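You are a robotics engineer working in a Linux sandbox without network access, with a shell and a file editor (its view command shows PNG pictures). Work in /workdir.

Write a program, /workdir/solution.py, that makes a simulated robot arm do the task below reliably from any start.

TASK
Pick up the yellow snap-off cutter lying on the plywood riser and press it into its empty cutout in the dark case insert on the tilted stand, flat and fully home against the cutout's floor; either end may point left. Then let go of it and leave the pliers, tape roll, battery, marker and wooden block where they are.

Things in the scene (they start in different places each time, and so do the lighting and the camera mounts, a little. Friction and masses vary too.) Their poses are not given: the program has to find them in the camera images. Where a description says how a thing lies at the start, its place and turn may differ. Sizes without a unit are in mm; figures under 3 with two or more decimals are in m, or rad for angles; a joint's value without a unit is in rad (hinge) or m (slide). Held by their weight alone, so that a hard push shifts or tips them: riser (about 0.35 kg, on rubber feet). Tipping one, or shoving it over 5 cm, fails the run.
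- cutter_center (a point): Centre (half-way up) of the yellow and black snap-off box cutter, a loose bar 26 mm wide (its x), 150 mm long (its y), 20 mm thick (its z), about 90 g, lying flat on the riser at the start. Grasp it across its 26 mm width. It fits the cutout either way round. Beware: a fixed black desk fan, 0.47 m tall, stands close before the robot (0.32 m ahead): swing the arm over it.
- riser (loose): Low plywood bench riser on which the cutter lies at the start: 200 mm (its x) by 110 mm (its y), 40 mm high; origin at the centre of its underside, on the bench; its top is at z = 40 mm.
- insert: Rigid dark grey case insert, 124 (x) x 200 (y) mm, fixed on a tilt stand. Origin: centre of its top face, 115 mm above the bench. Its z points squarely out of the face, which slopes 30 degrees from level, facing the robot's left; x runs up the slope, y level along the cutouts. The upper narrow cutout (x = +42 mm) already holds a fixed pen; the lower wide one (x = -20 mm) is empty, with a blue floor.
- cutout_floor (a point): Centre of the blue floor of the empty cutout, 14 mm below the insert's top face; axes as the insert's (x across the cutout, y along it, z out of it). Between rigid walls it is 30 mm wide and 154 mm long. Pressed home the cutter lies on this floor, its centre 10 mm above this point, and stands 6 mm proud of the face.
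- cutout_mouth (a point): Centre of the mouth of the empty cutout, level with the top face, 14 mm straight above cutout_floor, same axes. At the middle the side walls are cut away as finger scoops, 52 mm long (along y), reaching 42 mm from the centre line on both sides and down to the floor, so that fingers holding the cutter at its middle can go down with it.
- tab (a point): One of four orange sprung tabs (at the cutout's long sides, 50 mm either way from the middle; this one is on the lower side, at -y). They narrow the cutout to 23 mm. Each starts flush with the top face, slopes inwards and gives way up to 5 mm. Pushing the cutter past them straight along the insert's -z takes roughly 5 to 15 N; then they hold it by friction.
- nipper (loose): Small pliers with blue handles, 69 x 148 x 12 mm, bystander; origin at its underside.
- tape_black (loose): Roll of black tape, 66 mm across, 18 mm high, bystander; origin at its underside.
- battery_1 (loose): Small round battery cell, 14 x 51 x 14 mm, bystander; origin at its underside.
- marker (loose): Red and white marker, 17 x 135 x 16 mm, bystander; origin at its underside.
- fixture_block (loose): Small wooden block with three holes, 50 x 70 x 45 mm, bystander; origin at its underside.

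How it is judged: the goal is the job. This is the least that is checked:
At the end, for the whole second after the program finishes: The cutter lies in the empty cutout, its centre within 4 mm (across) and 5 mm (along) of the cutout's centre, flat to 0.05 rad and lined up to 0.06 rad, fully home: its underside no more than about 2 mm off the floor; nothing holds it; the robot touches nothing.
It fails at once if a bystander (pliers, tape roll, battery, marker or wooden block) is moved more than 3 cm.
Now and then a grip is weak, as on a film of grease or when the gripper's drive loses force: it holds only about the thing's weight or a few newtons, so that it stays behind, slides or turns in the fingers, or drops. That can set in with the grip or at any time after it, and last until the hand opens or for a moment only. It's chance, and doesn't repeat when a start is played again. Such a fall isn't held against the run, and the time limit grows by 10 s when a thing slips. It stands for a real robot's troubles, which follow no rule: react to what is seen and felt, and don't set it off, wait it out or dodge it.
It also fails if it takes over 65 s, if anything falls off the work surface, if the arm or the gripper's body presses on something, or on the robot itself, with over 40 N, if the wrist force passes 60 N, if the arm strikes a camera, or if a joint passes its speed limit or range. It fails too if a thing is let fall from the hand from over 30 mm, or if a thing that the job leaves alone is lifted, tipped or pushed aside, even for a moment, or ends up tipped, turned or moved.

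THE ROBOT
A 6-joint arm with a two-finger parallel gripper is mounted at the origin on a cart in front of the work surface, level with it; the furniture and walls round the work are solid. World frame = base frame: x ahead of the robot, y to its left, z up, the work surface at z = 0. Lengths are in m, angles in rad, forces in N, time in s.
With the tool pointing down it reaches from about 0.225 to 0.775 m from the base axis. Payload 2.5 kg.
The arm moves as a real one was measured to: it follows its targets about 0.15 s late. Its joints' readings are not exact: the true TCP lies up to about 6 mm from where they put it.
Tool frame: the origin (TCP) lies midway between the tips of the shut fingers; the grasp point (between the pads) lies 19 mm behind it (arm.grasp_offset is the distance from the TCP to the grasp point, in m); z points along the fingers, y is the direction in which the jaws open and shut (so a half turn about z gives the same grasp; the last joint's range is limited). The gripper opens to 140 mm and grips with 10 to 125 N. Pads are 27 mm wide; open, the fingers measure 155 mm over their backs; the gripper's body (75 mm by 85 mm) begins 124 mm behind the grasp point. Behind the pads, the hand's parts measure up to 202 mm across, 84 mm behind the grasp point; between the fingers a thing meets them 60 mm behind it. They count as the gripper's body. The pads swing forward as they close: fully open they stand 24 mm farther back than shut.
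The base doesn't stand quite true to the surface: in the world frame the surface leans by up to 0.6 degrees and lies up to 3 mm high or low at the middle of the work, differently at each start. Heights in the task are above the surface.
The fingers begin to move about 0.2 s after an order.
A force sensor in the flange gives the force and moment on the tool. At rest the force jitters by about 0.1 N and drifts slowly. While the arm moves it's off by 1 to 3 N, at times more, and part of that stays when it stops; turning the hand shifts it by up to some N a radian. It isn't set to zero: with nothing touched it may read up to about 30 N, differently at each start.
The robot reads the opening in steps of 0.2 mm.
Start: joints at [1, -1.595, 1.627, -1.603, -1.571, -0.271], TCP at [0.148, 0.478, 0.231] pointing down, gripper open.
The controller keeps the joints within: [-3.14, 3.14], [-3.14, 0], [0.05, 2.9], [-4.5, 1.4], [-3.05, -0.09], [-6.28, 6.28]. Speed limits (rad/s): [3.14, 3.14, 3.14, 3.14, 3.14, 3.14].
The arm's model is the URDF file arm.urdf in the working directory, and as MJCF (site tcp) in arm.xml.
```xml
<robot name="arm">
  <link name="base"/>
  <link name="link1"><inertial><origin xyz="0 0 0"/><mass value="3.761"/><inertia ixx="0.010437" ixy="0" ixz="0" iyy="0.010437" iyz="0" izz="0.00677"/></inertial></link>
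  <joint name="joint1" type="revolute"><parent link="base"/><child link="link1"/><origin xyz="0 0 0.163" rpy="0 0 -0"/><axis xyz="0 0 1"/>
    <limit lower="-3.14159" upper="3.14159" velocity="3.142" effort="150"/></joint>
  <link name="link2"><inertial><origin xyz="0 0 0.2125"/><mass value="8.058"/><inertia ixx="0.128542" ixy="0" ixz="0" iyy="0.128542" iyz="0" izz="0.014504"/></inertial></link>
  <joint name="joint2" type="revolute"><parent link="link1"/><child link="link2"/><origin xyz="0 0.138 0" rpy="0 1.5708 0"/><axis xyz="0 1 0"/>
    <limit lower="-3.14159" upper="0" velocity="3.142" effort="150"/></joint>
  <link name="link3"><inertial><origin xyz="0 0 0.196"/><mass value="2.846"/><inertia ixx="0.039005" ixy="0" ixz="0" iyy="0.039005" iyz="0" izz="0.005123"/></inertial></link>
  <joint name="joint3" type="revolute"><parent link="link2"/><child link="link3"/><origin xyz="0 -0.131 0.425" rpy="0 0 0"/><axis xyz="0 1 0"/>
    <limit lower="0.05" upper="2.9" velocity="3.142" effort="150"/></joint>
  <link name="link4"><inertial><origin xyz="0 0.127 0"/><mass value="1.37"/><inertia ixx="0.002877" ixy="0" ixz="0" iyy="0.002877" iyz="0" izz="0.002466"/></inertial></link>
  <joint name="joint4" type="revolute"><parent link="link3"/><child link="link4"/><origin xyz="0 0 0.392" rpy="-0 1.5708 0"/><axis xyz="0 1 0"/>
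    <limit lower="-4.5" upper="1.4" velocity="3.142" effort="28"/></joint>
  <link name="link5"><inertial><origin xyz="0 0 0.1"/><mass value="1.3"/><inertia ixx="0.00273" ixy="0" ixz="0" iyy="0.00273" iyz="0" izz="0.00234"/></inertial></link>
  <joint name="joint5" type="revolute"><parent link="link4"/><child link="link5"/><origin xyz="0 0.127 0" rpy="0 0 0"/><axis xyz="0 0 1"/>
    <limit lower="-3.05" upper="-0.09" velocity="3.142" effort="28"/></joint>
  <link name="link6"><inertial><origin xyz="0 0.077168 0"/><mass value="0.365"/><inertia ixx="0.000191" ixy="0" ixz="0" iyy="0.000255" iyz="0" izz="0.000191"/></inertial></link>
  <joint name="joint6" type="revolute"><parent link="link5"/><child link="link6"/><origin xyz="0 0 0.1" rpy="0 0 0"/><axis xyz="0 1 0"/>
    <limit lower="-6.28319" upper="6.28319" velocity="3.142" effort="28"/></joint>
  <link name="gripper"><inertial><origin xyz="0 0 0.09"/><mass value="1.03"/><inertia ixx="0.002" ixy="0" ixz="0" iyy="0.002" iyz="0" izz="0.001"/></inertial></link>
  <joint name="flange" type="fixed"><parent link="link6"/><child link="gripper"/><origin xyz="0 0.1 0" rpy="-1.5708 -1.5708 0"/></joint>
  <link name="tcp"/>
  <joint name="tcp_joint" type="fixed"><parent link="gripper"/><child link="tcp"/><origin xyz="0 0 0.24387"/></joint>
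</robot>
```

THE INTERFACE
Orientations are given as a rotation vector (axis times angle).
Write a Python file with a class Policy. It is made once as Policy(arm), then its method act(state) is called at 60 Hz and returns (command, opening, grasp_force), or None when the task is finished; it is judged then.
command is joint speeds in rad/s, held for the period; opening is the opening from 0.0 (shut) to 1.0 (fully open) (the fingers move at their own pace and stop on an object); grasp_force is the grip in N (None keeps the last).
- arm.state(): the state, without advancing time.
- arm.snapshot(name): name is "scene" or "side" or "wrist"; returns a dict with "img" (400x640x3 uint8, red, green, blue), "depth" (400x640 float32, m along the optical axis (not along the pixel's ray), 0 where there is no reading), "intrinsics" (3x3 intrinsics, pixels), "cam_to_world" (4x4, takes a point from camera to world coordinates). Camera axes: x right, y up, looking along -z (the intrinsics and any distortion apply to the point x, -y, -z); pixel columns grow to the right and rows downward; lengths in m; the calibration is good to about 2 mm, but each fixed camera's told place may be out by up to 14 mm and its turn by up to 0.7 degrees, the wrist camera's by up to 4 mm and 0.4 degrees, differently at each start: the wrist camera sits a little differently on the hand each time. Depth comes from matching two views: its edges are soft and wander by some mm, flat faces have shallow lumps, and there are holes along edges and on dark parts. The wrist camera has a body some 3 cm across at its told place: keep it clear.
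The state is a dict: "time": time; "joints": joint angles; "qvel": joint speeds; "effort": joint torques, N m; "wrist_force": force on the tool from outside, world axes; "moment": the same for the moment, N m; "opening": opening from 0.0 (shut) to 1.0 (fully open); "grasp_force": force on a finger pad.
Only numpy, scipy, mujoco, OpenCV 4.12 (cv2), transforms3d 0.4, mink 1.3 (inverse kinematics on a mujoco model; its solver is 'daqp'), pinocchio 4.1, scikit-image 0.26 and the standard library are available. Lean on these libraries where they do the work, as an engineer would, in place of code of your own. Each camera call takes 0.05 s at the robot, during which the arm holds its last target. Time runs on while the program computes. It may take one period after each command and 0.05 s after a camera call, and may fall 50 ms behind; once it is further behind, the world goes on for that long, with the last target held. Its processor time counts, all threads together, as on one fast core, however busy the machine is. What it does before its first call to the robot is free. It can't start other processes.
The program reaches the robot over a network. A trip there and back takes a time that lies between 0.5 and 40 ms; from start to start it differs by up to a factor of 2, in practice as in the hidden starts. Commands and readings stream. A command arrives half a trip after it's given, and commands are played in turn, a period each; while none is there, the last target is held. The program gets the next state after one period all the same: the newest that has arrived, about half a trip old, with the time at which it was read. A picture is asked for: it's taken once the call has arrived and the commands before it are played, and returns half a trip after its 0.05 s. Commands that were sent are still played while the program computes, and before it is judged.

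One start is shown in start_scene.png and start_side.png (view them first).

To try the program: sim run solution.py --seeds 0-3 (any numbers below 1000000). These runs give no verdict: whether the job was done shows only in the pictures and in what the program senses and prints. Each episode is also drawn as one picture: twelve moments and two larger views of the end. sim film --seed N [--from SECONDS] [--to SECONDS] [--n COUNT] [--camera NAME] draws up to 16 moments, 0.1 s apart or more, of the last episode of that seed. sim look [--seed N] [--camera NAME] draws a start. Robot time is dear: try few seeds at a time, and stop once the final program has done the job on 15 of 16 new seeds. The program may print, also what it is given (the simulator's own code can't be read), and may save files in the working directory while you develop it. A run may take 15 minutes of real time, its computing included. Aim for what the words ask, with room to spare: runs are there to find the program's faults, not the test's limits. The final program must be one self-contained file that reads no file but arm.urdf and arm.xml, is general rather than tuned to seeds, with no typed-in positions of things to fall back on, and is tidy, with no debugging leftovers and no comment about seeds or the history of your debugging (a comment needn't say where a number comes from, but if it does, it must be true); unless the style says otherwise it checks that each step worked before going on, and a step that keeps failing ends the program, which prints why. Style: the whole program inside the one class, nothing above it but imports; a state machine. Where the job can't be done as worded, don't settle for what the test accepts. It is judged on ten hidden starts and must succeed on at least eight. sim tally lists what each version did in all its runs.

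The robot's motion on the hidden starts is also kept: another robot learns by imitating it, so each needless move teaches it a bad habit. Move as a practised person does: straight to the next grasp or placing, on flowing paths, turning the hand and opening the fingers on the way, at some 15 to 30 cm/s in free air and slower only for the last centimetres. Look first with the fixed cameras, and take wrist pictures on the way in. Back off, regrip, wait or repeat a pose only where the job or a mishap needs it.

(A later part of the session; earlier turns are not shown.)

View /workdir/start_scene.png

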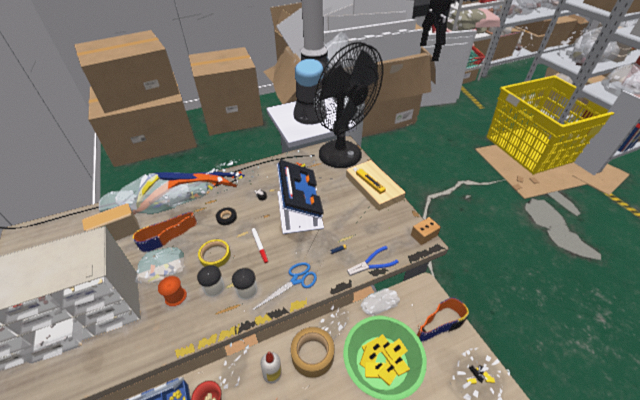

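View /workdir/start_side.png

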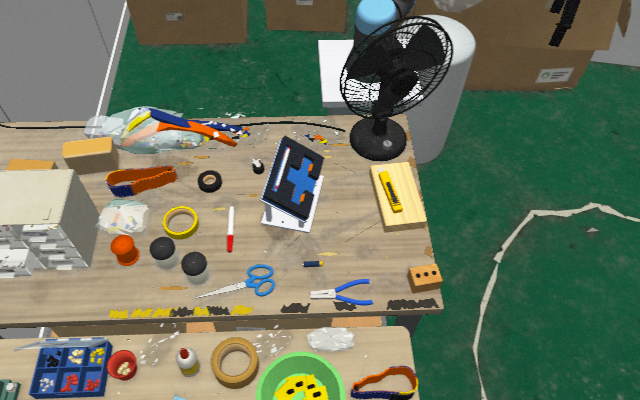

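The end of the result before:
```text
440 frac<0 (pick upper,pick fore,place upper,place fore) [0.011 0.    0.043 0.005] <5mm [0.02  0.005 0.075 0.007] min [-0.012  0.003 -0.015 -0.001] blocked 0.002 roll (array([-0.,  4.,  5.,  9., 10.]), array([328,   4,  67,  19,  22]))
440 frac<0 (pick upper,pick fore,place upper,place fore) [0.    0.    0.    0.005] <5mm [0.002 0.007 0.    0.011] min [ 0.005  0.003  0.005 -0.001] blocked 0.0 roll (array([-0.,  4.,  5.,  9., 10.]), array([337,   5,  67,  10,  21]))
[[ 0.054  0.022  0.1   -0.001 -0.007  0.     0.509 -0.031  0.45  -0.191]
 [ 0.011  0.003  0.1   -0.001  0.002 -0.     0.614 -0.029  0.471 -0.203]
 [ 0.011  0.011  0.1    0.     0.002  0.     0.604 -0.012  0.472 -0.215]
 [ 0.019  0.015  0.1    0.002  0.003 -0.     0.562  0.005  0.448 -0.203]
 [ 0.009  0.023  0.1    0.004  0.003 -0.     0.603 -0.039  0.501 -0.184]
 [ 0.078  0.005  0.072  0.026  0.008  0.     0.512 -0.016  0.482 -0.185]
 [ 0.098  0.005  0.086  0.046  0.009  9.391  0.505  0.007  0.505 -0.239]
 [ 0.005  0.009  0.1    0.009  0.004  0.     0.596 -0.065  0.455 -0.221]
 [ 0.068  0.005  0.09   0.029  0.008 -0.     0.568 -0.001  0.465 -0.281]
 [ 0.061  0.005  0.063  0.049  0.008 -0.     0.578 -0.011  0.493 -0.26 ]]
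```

```bash
cd /workdir && sim run solution.py --seeds 205 2>&1 | tail -20; cat solution.py
```

```text
seed 205: ran (11.27 s)
  peaks (forces smoothed over 0.04 s; joint_speed as a share of its limit): {'wrist_N': 30.28, 'joint_speed': 0.21}
  printed:
    Done: the cutter is home, stripe up, -0.4 mm across, 0.3 mm along, 0.3 mm up, 0.008 rad off flat.
seed 205 drawn, picture: /workdir/pics/film_67_205.png
1 run
import cv2
import mink
import mujoco
import numpy as np
from scipy.interpolate import BPoly
from scipy.ndimage import map_coordinates
from scipy.spatial.transform import Rotation


class Policy:
    """Picks the cutter off the riser and presses it into its cutout.

    Each state is a generator that yields one command a period and returns the next state:

        look -> approach -> reach -> grip -> carry -> align -> press -> check -> release -> inspect

    A failed check leads to `straighten`, `regrip`, `lift`, `put_down`, `tip_over` or `search`,
    which rejoin that line; too many failed checks end the program.

    Poses are 4x4 matrices. The cutout's frame is at its mouth and the cutter's at its centre;
    in both, x runs across, y along and away from the robot, and z out of the top face.
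    The hand leans along the cutter, which keeps the wrist and forearm off the fan.
    """

    DT = 1 / 60
    UP = np.array([0.0, 0.0, 1.0])

    # Sizes, m.
    WIDTH, LENGTH, THICKNESS = 0.026, 0.150, 0.020
    NOSE = -0.0538                              # where the yellow body ends and the blade begins
    STRIPE = (-0.0143, 0.054)                   # the black stripe's ends; the butt is at +LENGTH / 2
    BODY_TOP = 0.008                            # the stripe stands proud of the yellow body
    ROUNDING = 0.004
    CUTOUT_DEPTH = 0.014
    SLOPE = np.radians(30)
    FAN_AHEAD, FAN_TOP = 0.32, 0.47             # bound the region in which the fan is sought
    FAN_HUB_HEIGHT, FAN_RADIUS = 0.288, 0.149   # its cage, as measured with the wrist camera
    STROKE, PAD_WIDTH = 0.140, 0.027

    # Motion: m, m/s, m/s^2, s.
    FAST, NEAR, SLOW, ENTER, CREEP = 0.28, 0.15, 0.04, 0.013, 0.006
    ACCELERATION, BRAKING = 0.6, 2.0
    LAG = 0.18
    STANDOFF, HOVER, TIP_GAP = 0.11, 0.022, 0.0045
    ROOMY, TIGHT, BLOCKED = 0.03, 0.008, -0.008     # clearances from the fan and the insert
    OPEN, RELEASE = 0.052, 0.042

    # Forces, N.
    GRIP = 60.0
    TOUCH, BUMP, HOME = 8.0, 12.0, 24.0

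    TRIES = 7

    def __init__(self, arm):
        self.arm = arm
        self.build_model()
        self.state = self.joints = self.target = self.zero = None
        self.speed = 0.0
        self.gap = self.STROKE
        self.cutter = self.cutout = self.fan = self.mount = None
        self.in_hand = None                 # the cutter's pose in the tool frame
        self.rest = self.rest_hand = None   # the cutter's and the tool's pose at the pick off the riser
        self.butt = 1                       # which way along its y the cutter's butt points
        self.stripe_up, self.on_side = True, False
        self.failures = 0
        self.running = self.look()

    def act(self, state):
        self.state = state
        if self.joints is None:
            self.joints = np.array(state["joints"])
            self.target = self.forward(self.joints)
        while self.running is not None:
            try:
                return next(self.running), self.gap / self.STROKE, self.GRIP
            except StopIteration as finished:
                self.running = finished.value() if finished.value else None
        return None

    def retry(self, why, next_state):
        """Counts a failed check and names the state that mends it, or gives up."""
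        self.failures += 1
        if self.failures > self.TRIES:
            print(f"Giving up: {why}.")
            return None
        print(f"{self.state['time']:.1f} s: {why}.")
        return next_state

    # ------------------------------------------------------------------ states

    def look(self):
        """Finds cutter, cutout and fan roughly with a fixed camera."""
        self.mount = self.invert(self.target) @ self.arm.snapshot("wrist")["cam_to_world"]
        for camera in ("side", "scene"):
            view = self.take(camera)
            self.cutter = self.spot_cutter(view)
            self.cutout = self.spot_cutout(view)
            self.fan = self.spot_fan(view)
            if all(pose is not None for pose in (self.cutter, self.cutout, self.fan)):
                return self.approach
        yield from self.wait(0.1)
        return self.retry("the cutter, the cutout or the fan is not in sight", self.look)

    def approach(self):
        """Swings round the fan to just above the cutter, on the lowest arc that clears it."""
        goal = self.shifted(self.choose_grasp()[0], self.STANDOFF * self.UP)
        start, end = self.target[:3, 3], goal[:3, 3]
        middle = (start + end) / 2
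        outward = self.unit(middle * [1, 1, 0])
        span = np.linalg.norm(end - start)
        best, best_room = None, -np.inf
        for bulge in (0.0, 0.05, 0.10, 0.15, 0.20):
            via = [middle + bulge * outward + (start[2] - middle[2] + bulge / 2) * self.UP,
                   end + (0.1 * span + bulge / 2) * self.UP]
            path = self.path(goal, via)
            room = self.clearance([path(u) for u in np.linspace(0.05, 1, 20)])
            if room > best_room:
                best, best_room = path, room
            if room > 1.5 * self.ROOMY:
                break
        if best_room < 0:
            print("Giving up: there is no clear way to the cutter.")
            return None
        self.gap = self.OPEN
        yield from self.follow(best, self.FAST, self.SLOW)
        return self.reach

    def reach(self):
        """Measures the cutter with the wrist camera and brings the fingers down round it."""
        view = self.take("wrist")
        first_time = self.rest is None
        cutter = self.measure_cutter(view, self.cutter, either_way=True)
        self.on_side = cutter is None and not first_time
        if self.on_side:
            cutter = self.spot_cutter(view, self.cutter)
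        if cutter is None:
            return self.retry("the wrist camera does not find the cutter", self.search)
        if first_time:
            # The fixed camera's error is much the same for everything it saw.
            error = cutter[:3, 3] - self.cutter[:3, 3]
            self.cutout, self.fan = self.shifted(self.cutout, error), self.shifted(self.fan, error * [1, 1, 0])
            self.cutter = self.rest = self.frame(self.unit(cutter[:3, 1] * [1, 1, 0]), self.UP, cutter[:3, 3])
            self.gap = self.OPEN
        else:
            self.cutter, self.gap = cutter, self.RELEASE
        grasp, room = self.choose_grasp(0.0 if first_time else self.free_spot(view))
        if room < self.BLOCKED:
            print("Giving up: the fan or the insert is in the way of every grasp.")
            return None
        if first_time:
            self.rest_hand = grasp
        normal = self.cutter[:3, 2]
        self.tare()
        above = self.shifted(grasp, 0.022 * normal)
        if (yield from self.follow(self.path(above, [above[:3, 3] + 0.03 * normal]), self.NEAR, self.SLOW,
                                   stop=self.touching(normal, self.BUMP))):
            return self.retry("the hand bumped into something", self.search)
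        if (yield from self.follow(self.path(grasp), self.SLOW, stop=self.touching(normal, self.TOUCH))):
            yield from self.follow(self.path(self.shifted(self.tool(), 0.002 * normal)), self.SLOW)
            if (self.target[:3, 3] - grasp[:3, 3]) @ normal > 0.008:
                return self.retry("the fingers landed on something", self.search)
        return self.grip

    def grip(self):
        """Shuts the fingers and checks the width and the force of the hold."""
        self.gap = 0.0
        yield from self.wait(1.0, until=lambda: self.state["grasp_force"] > 0.9 * self.GRIP)
        if not self.holding():
            return self.retry("the fingers did not close on the cutter's sides", self.search)
        if self.slack():
            yield from self.open_fingers()
            return self.retry("the grip is weak", self.grip)
        self.in_hand = self.invert(self.tool()) @ self.cutter
        if self.on_side:
            return self.retry("the cutter lies on its side", self.put_down)
        if not self.hold_fits():
            return self.retry("this hold does not fit the cutout", self.put_down)
        return self.straighten if self.in_mouth() else self.carry

    def carry(self):
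        """Takes the cutter in one arc to just above the cutout."""
        yield from self.back_off()
        goal = self.hand_for(self.HOVER)
        start, end = self.target[:3, 3], goal[:3, 3]
        bumped = self.touching(self.cutout[:3, 2], self.HOME)

        def trouble():
            gone, to_go = (np.linalg.norm(self.target[:3, 3] - point) for point in (start, end))
            return (gone > 0.04 and bumped()) or (gone < to_go and self.slack())

        if (yield from self.bring(self.arc(goal, self.cutout[:3, 2]), self.FAST, self.SLOW / 2, trouble)):
            return self.retry("the grip gave way or the cutter bumped into something", self.put_down)
        return self.align

    def align(self):
        """Measures cutter and cutout in one picture, so that the camera's errors cancel, and enters."""
        view = self.take("wrist")
        cutter = self.measure_cutter(view, view["tool"] @ self.in_hand)
        cutout = self.measure_cutout(view, self.cutout)
        if cutout is None:
            yield from self.wait(self.LAG)
            return self.retry("the cutout is not seen clearly", self.align)
        self.cutout = cutout
        if cutter is not None:
            self.in_hand = self.invert(view["tool"]) @ cutter
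        if cutter is None or not self.hold_fits():
            return self.retry("the cutter has shifted in the fingers", self.put_down)
        normal = cutout[:3, 2]
        self.tare()
        mouth = self.hand_for(0.003)
        blocked = self.touching(normal, self.TOUCH)
        if ((yield from self.bring(self.path(mouth, [mouth[:3, 3] + 0.01 * normal]), self.SLOW, self.ENTER, blocked))
                or (yield from self.bring(self.path(self.hand_for(-0.004)), self.ENTER, self.ENTER, blocked))):
            if self.holding():
                return self.retry("the cutter caught on the rim", self.lift)
            return self.retry("the cutter slipped out of the fingers", self.search)
        return self.press

    def press(self):
        """Pushes the cutter past the tabs until the floor pushes back."""
        normal = self.cutout[:3, 2]
        nearly, beyond = (self.hand_for(height - self.CUTOUT_DEPTH) for height in (0.001, -0.006))
        yield from self.bring(self.path(nearly), self.ENTER, self.CREEP, self.touching(normal, self.BUMP))
        yield from self.bring(self.path(beyond), self.CREEP, stop=self.touching(normal, self.HOME))
        return self.check

    def check(self):
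        """Looks whether the cutter went home with the fingers, before they let go."""
        yield from self.wait(0.1)
        view = self.take("wrist")
        cutter = self.measure_cutter(view, view["tool"] @ self.in_hand)
        if cutter is None:
            return self.retry("the cutter is not in the cutout", self.put_down)
        self.see_in_cutout(view, cutter)
        if not self.in_mouth(both_ends=False):
            return self.retry("the cutter is not in the cutout", self.put_down)
        before, self.in_hand = self.in_hand, self.invert(view["tool"]) @ cutter
        slip = self.invert(before) @ self.in_hand
        if abs(slip[2, 3]) > 0.003:
            return self.retry("the cutter slid in the fingers", self.regrip)
        if self.is_home():
            return self.release
        if self.holding() and not self.slack() and abs(slip[2, 0]) > 0.04 and self.hold_fits():
            return self.retry("the cutter has rolled in the fingers", self.straighten)
        return self.retry("the cutter did not go home with the fingers", self.regrip)

    def release(self):
        """Lets go and draws the fingers straight out of the scoops."""
        yield from self.open_fingers()
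        yield from self.follow(self.path(self.shifted(self.target, 0.07 * self.cutout[:3, 2])), self.NEAR)
        return self.inspect

    def inspect(self):
        """Checks that the cutter has stayed home."""
        yield from self.wait(self.LAG)
        view = self.take("wrist")
        cutter = self.measure_cutter(view, self.cutter)
        if cutter is None:
            return self.retry("the cutter is not in the cutout", self.search)
        self.see_in_cutout(view, cutter)
        if not self.is_home():
            return self.retry("the cutter did not stay home", self.reach)
        across, along = 1000 * self.lie()[:2, 3]
        print(f"Done: the cutter is home, stripe {'up' if self.stripe_up else 'down'}, {across:.1f} mm across, "
              f"{along:.1f} mm along, {1000 * self.height():.1f} mm up, {np.hypot(*self.lie()[2, :2]):.3f} rad off flat.")
        return None

    def straighten(self):
        """Turns the cutter flat between the cutout's walls, just off the floor."""
        height = max((self.invert(self.cutout) @ self.tool() @ self.in_hand)[2, 3] - self.THICKNESS / 2,
                     0.003 - self.CUTOUT_DEPTH)
        yield from self.bring(self.path(self.hand_for(height)), self.SLOW)
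        yield from self.wait(self.LAG)
        return self.press

    def regrip(self):
        """Takes a fresh hold on a cutter that rests in the mouth of the cutout."""
        yield from self.open_fingers()
        yield from self.follow(self.path(self.choose_grasp()[0]), self.SLOW)
        self.tare()
        return self.grip

    def lift(self):
        """Backs the cutter off the rim for another look."""
        yield from self.follow(self.path(self.hand_for(self.HOVER)), self.NEAR)
        yield from self.wait(self.LAG)
        return self.align

    def put_down(self):
        """Sets the cutter back on the riser, if it is still in the hand."""
        if not self.holding():
            return self.search
        self.cutter = self.rest
        goal = self.cutter @ self.invert(self.in_hand)
        if self.clearance([goal]) < self.BLOCKED / 2:
            goal = self.rest_hand
        above, near, beyond = (self.shifted(goal, height * self.UP) for height in (0.03, 0.015, -0.003))
        yield from self.back_off()
        yield from self.bring(self.arc(above, self.UP), self.NEAR, self.SLOW)
        self.tare()
        landed = self.touching(self.UP, self.TOUCH)
        if not (yield from self.bring(self.path(near), self.SLOW, self.ENTER, landed)):
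            yield from self.bring(self.path(beyond), self.ENTER, stop=self.touching(self.UP, self.TOUCH / 2))
        return self.tip_over if self.on_side and self.holding() else self.search

    def tip_over(self):
        """Rolls a cutter that stands on its side onto its back, with one finger at its top edge."""
< truncated lines 314-633 >
...AD, points[:, 1]) < 0.2)]
        if len(points) < 200:
            return None
        for _ in range(3):
            centre = np.median(points, axis=0)
            across = self.axes(points * [1, 1, 0])[0]
            points = points[np.abs((points - centre) @ np.cross(across, self.UP)) < 0.05]
        pose = self.frame(across * np.sign(across[1]), self.UP, centre)
        pose[2, 3] = self.FAN_HUB_HEIGHT
        return self.shifted(pose, -0.006 * pose[:3, 0] * np.sign(pose[0, 0]))    # the cameras see only its front

    def spot_cutout(self, view):
        """The cutout's rough pose: a blue patch in a dark face of the right size."""
        dark = self.cloud(view, view["dark"])[0]
        dark = dark[(dark[:, 2] > 0.05) & (dark[:, 2] < 0.18)]
        for blue in self.blobs(view, "blue", 0.05, 0.16):
            centre = blue.mean(axis=0)
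            face = dark[np.linalg.norm(dark - centre, axis=1) < 0.135]
            if len(face) < 300:
                continue
            for _ in range(2):
                normal = self.axes(face)[2]
                face = face[np.abs((face - face.mean(axis=0)) @ normal) < 0.012]
            normal = normal * np.sign(normal[2])
            if abs(np.arccos(normal[2]) - self.SLOPE) > 0.25:
                continue
            downhill = self.unit(normal * [1, 1, 0])
            normal = np.sin(self.SLOPE) * downhill + np.cos(self.SLOPE) * self.UP
            ray = self.unit(view["camera"][:3, 3] - centre)
            mouth = centre + ray * ((face.mean(axis=0) - centre) @ normal) / (ray @ normal)
            guess = self.frame(np.cross(downhill, self.UP), normal, mouth)
            pose, edges = self.fit(view, guess, *self.cutout_model(), turn=(0.03, 0.03, 0.2),
                                   reaches=(0.015, 0.008, 0.006))
            if edges.sum(axis=0).min() >= 15:
                return pose
        return None

    def spot_cutter(self, view, guess=None, either_way=True):
        """The cutter's rough pose: a yellow bar, which may be partly hidden if it is near `guess`."""
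        known = self.frame(np.array([1.0, 0, 0]), self.UP, 0) if guess is None else guess
        for points in self.blobs(view, "yellow", -0.02, 0.25):
            if guess is not None and np.linalg.norm(points - guess[:3, 3], axis=1).min() > 0.05:
                continue
            along = self.axes(points)[0]
            pose = self.frame(along * np.sign(along @ known[:3, 1]), known[:3, 2], points.mean(axis=0))
            low, top, high = np.percentile(self.apply(self.invert(pose), points), [2, 75, 98], axis=0)
            size = high - low
            if size[0] > 0.045 or not (0.09 if guess is None else 0.04) < size[1] < 0.16:
                continue
            middle = (low + high) / 2
            pose[:3, 3] = self.apply(pose, np.array([middle[0], middle[1], top[2] - self.BODY_TOP]))
            if either_way:
                middle = self.project(view, pose, self.grid((0, 0), (-0.03, 0.03), self.BODY_TOP, 0.002))[0]
                self.stripe_up = self.pick(view["yellow"], middle).mean() < 0.75
            return self.slide_cutter(view, pose, (1, -1) if either_way else (self.butt,))
        return None

    def stripe_side(self, view, pose):
        """Which way along its x the stripe faces, for a cutter on its side against the light riser."""
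        def black_seen(side):
            pixels, depth = self.project(view, pose, side * self.grid((0.006, 0.014), (-0.05, 0.05), 0.0, 0.001))
            return np.sum(self.pick(view["black"], pixels) & (self.pick(view["nearest"], pixels) > depth - 0.02))
        return max((1, -1), key=black_seen)

    def slide_cutter(self, view, pose, ways):
        """Slides the cutter's pattern along a bar, in each of `ways` round, to where it matches best."""
        top = self.THICKNESS / 2
        y = np.arange(-0.09, 0.09, 0.002)
        body = np.where((y > self.NOSE) & (y < self.LENGTH / 2), 1, -1)
        blade = np.where((y < self.NOSE) & (y > -self.LENGTH / 2), 1, -0.2)
        stripe = np.where((y > self.STRIPE[0]) & (y < self.STRIPE[1]), 0.5, -0.5) * self.stripe_up
        shifts = np.arange(-0.06, 0.06, 0.002)
        best = -np.inf
        for butt in ways:
            def sample(colour, x, z):
                points = np.stack(np.broadcast_arrays(x, shifts[:, None] + butt * y, z), axis=-1)
                pixels, depth = self.project(view, pose, points)
                seen = self.pick(view["nearest"], pixels) > depth - 0.025
                return np.where(self.pick(view[colour], pixels), 1.0, -1.0) * seen
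            yellow = np.max([sample("yellow", x, top) for x in (-0.009, 0.0, 0.009)], axis=0)
            scores = (yellow @ body + sample("steel", 0.0, 0.0) @ blade
                      - sample("yellow", 0.0, top) @ (stripe * (body > 0)))
            if scores.max() > best:
                best, self.butt, shift = scores.max(), butt, shifts[scores.argmax()]
        return self.shifted(pose, shift * pose[:3, 1])

    def measure_cutter(self, view, guess, either_way=False):
        """The cutter's pose from a wrist picture, or None. It is sought afresh if it is not at `guess`."""
        pose = None if either_way else self.fit_cutter(view, guess)
        if pose is None:
            rough = self.spot_cutter(view, guess, either_way)
            pose = None if rough is None else self.fit_cutter(view, rough)
        return pose

    def fit_cutter(self, view, guess):
        """The cutter's pose refined from `guess`, or None if too few of its edges are there."""
        sunk = bool(np.all(np.abs((self.invert(self.cutout) @ guess)[:3, 3]) < (0.008, 0.012, 0.007)))
        pose, edges = self.fit(view, guess, *self.cutter_model(sunk), turn=(0.2, 0.1, 0.2),
                               reaches=(0.008, 0.004, 0.0025))
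        return pose if edges[:, 0].min() >= (18 if self.stripe_up else 8) and (sunk or edges[:, 1].sum() >= 3) else None

    def measure_cutout(self, view, guess):
        """The cutout's pose from a wrist picture, or None."""
        pose, edges = self.fit(view, guess, *self.cutout_model(), turn=(0.1, 0.1, 0.1), reaches=(0.014, 0.006, 0.002))
        return pose if edges.sum(axis=0).min() >= 12 else None

    def cutter_model(self, sunk=False):
        """Edges (see `fit`) and top-face points of the cutter. The wall hides a `sunk` one's butt."""
        r, top = self.ROUNDING, self.THICKNESS / 2
        body = self.BODY_TOP if self.stripe_up else top
        x, upper, lower = self.WIDTH / 2 - r, body - r, body - self.BODY_TOP - top + r
        nose, butt, stripe = self.NOSE + r, self.LENGTH / 2 - r, self.STRIPE[0]
        outline = [((-0.007, butt), (0.007, butt), (0, 1), upper, np.nan if sunk else lower, r),
                   ((-0.007, nose), (0.007, nose), (0, -1), upper, lower, r)]
        outline += [((s * x, nose + r), (s * x, butt - r), (s, 0), upper, lower, r) for s in (-1, 1)]
        if self.stripe_up:
            outline += [((-0.004, stripe), (0.004, stripe), (0, 1), body, top, 0)]
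            outline += [((s * 0.006, stripe + r), (s * 0.006, 0.033), (-s, 0), body, top, 0) for s in (-1, 1)]
        face = np.vstack([self.grid((-0.0075, 0.0075), (nose + 0.003, stripe - 0.004), body, 0.0015),
                          self.grid((-0.003, 0.003), (stripe + 0.005, 0.05), top, 0.002),
                          self.grid((-0.0075, 0.0075), (0.0645, 0.069), body, 0.0015)])
        way = np.array([1, self.butt])
        edges = [(way * start, way * end, way * outward, *rest, "yellow", None) for start, end, outward, *rest in outline]
        return edges, face * [1, self.butt, 1]

    def cutout_model(self):
        """Edges (see `fit`) and face points of the insert."""
        floor = -self.CUTOUT_DEPTH
        walls = [((0.042, -0.022), (0.042, 0.022), (1, 0))]
        rim = [((0.082, -0.095), (0.082, 0.095), (1, 0))]
        face = [self.grid((0.046, 0.05), (-0.094, 0.094), 0, 0.004)]
        for s in (-1, 1):
            walls += [((-0.011, s * 0.077), (0.011, s * 0.077), (0, s)),
                      ((0.02, s * 0.026), (0.039, s * 0.026), (0, s)),
                      ((-0.02, s * 0.026), (-0.036, s * 0.026), (0, s))]
            walls += [((t * 0.015, s * 0.065), (t * 0.015, s * 0.073), (t, 0)) for t in (-1, 1)]
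            rim += [((-0.038, s * 0.1), (0.078, s * 0.1), (0, s)),
                    ((-0.042, s * 0.03), (-0.042, s * 0.095), (-1, 0))]
            face += [self.grid(xs, sorted((s * y, s * 0.094)), 0, 0.005)
                     for xs, y in (((-0.036, -0.021), 0.032), ((0.021, 0.042), 0.032), ((-0.016, 0.076), 0.084))]
        edges = [(*wall, floor, 0.0, 0, "blue", "dark") for wall in walls]
        edges += [(*side, 0.0, np.nan, 0, "dark", None) for side in rim]
        return edges, np.vstack(face)

    def fit(self, view, guess, edges, face, turn, reaches):
        """Refines a pose so that the edges meet the colour picture and the face meets the depth.

        An edge is (from, to, outward, z as seen from inside, z as seen from outside, rounding,
        colour inside, colour outside). `turn` is how far, in rad, the guess may be out about each
        axis. Returns the pose and how many edge points agree with it, facing [[+x, +y], [-x, -y]].
        """
        pose = guess
        prior = 0.0005 / np.r_[turn, 0.03, 0.03, 0.03]
        for reach in reaches:
            camera = self.invert(pose) @ view["camera"]
            points, normals, errors = self.match_edges(view, pose, edges, reach)
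            count = len(points)
            pixels, depth = self.project(view, pose, face)
            seen = self.apply(camera, self.rays(view, np.round(pixels)) * self.pick(view["depth"], pixels)[:, None])
            near = ((np.abs(seen[:, 2] - face[:, 2]) < 2 * reach)
                    & (self.pick(view["nearest"], pixels) > depth - 0.005 - 2 * reach))
            points = np.vstack([points, seen[near]])
            normals = np.vstack([normals, np.tile(self.UP, (near.sum(), 1))])
            errors = np.r_[errors, (seen - face)[near, 2]]
            jacobian = np.c_[np.cross(points, normals), normals]
            drift = self.invert(guess) @ pose
            drift = np.r_[cv2.Rodrigues(drift[:3, :3])[0].ravel(), drift[:3, 3]]
            step = np.zeros(6)
            for scale in np.geomspace(reach, reach / 5, 5):
                weights = 1 / (1 + ((errors - jacobian @ step) / scale) ** 2)
                step = np.linalg.lstsq(np.vstack([jacobian * weights[:, None], np.diag(prior)]),
                                       np.r_[errors * weights, -prior * drift], rcond=None)[0]
            pose = pose @ self.pose(cv2.Rodrigues(step[:3])[0], step[3:])
        agree = np.abs(errors - jacobian @ step)[:count] < reach / 3
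        facing = normals[:count][agree, :2]
        return pose, np.array([(facing > 0.5).sum(axis=0), (facing < -0.5).sum(axis=0)])

    def match_edges(self, view, pose, edges, reach):
        """Searches across each edge for its colour step. Returns points, normals and offsets."""
        eye = (self.invert(pose) @ view["camera"])[:3, 3]
        found = [(np.empty((0, 3)), np.empty((0, 3)), np.empty(0))]
        for start, end, outward, z_inside, z_outside, rounding, inside, outside in edges:
            z = z_outside if (eye[:2] - start) @ outward > rounding else z_inside
            if np.isnan(z):
                continue
            line = np.subtract((*end, z), (*start, z))
            points = np.linspace((*start, z), (*end, z), min(int(np.linalg.norm(line) / 0.002) + 1, 30))
            normal = self.unit(np.cross(line, points[0] - eye))
            normal *= np.sign(normal[:2] @ outward)
            points = points + rounding * normal
            pixel = np.linalg.norm(points.mean(axis=0) - eye) / view["K"][0, 0]
            half = int(reach / pixel) + 4
            offsets = np.arange(-half, half + 1) * pixel
            pixels, depth = self.project(view, pose, points[:, None] + offsets[:, None] * normal)
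            is_in = self.pick(view[inside], pixels)
            is_out = ~is_in if outside is None else self.pick(view[outside], pixels)
            is_out = is_out & (self.pick(view["nearest"], pixels) > depth - 0.018 - reach)
            steps = is_in[:, :-6] & is_in[:, 2:-4] & ~is_in[:, 3:-3] & is_out[:, 5:-1]
            rows = np.flatnonzero(steps.any(axis=1))
            first = np.where(steps[rows], np.abs(offsets[3:-3]), np.inf).argmin(axis=1)
            # Place the step to a fraction of a pixel by how much of the inside colour lies across it.
            window = pixels[rows[:, None], first[:, None] + np.arange(6)]
            colours = np.stack([map_coordinates(view["rgb"][..., c], [window[..., 1], window[..., 0]], float, order=1)
                                for c in range(3)], axis=-1)
            contrast = colours[:, :1] - colours[:, -1:]
            share = ((colours - colours[:, -1:]) * contrast).sum(axis=-1) / ((contrast ** 2).sum(axis=-1) + 1)
            offset = offsets[first] + (np.clip(share, 0, 1).sum(axis=1) - 0.5) * pixel
            found.append((points[rows], np.tile(normal, (len(rows), 1)), offset))
        return [np.concatenate(part) for part in zip(*found)]

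    def project(self, view, pose, points):
        """Pixels and depths of points given in the frame `pose`."""
        seen = self.apply(self.invert(view["camera"]) @ pose, points) @ view["K"].T
        return seen[..., :2] / seen[..., 2:], seen[..., 2]

    @staticmethod
    def rays(view, pixels):
        return np.c_[pixels, np.ones(len(pixels))] @ np.linalg.inv(view["K"]).T

    @staticmethod
    def pick(image, pixels):
        """The image's values at the nearest pixels; zero outside it."""
        return map_coordinates(image, [pixels[..., 1], pixels[..., 0]], order=0)

    # ------------------------------------------------------------------ geometry

    @staticmethod
    def pose(rotation, position):
        pose = np.eye(4)
        pose[:3, :3], pose[:3, 3] = rotation, position
        return pose

    def frame(self, y, z, origin):
        """A pose with this y axis and its z axis as near `z` as may be."""
        x = self.unit(np.cross(y, z))
        return self.pose(np.c_[x, y, np.cross(x, y)], origin)

    def invert(self, pose):
        return self.pose(pose[:3, :3].T, -pose[:3, :3].T @ pose[:3, 3])

    def shifted(self, pose, offset):
        return self.pose(pose[:3, :3], pose[:3, 3] + offset)

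    @staticmethod
    def apply(pose, points):
        return points @ pose[:3, :3].T + pose[:3, 3]

    @staticmethod
    def unit(vector):
        return vector / np.linalg.norm(vector)

    @staticmethod
    def axes(points):
        """Principal axes as rows, the longest first."""
        return np.linalg.eigh(np.cov(points.T))[1].T[::-1]

    @staticmethod
    def grid(xs, ys, z, step):
        x, y = np.meshgrid(np.arange(xs[0], xs[1] + 1e-6, step), np.arange(ys[0], ys[1] + 1e-6, step))
        return np.c_[x.ravel(), y.ravel(), np.full(x.size, z)]
```

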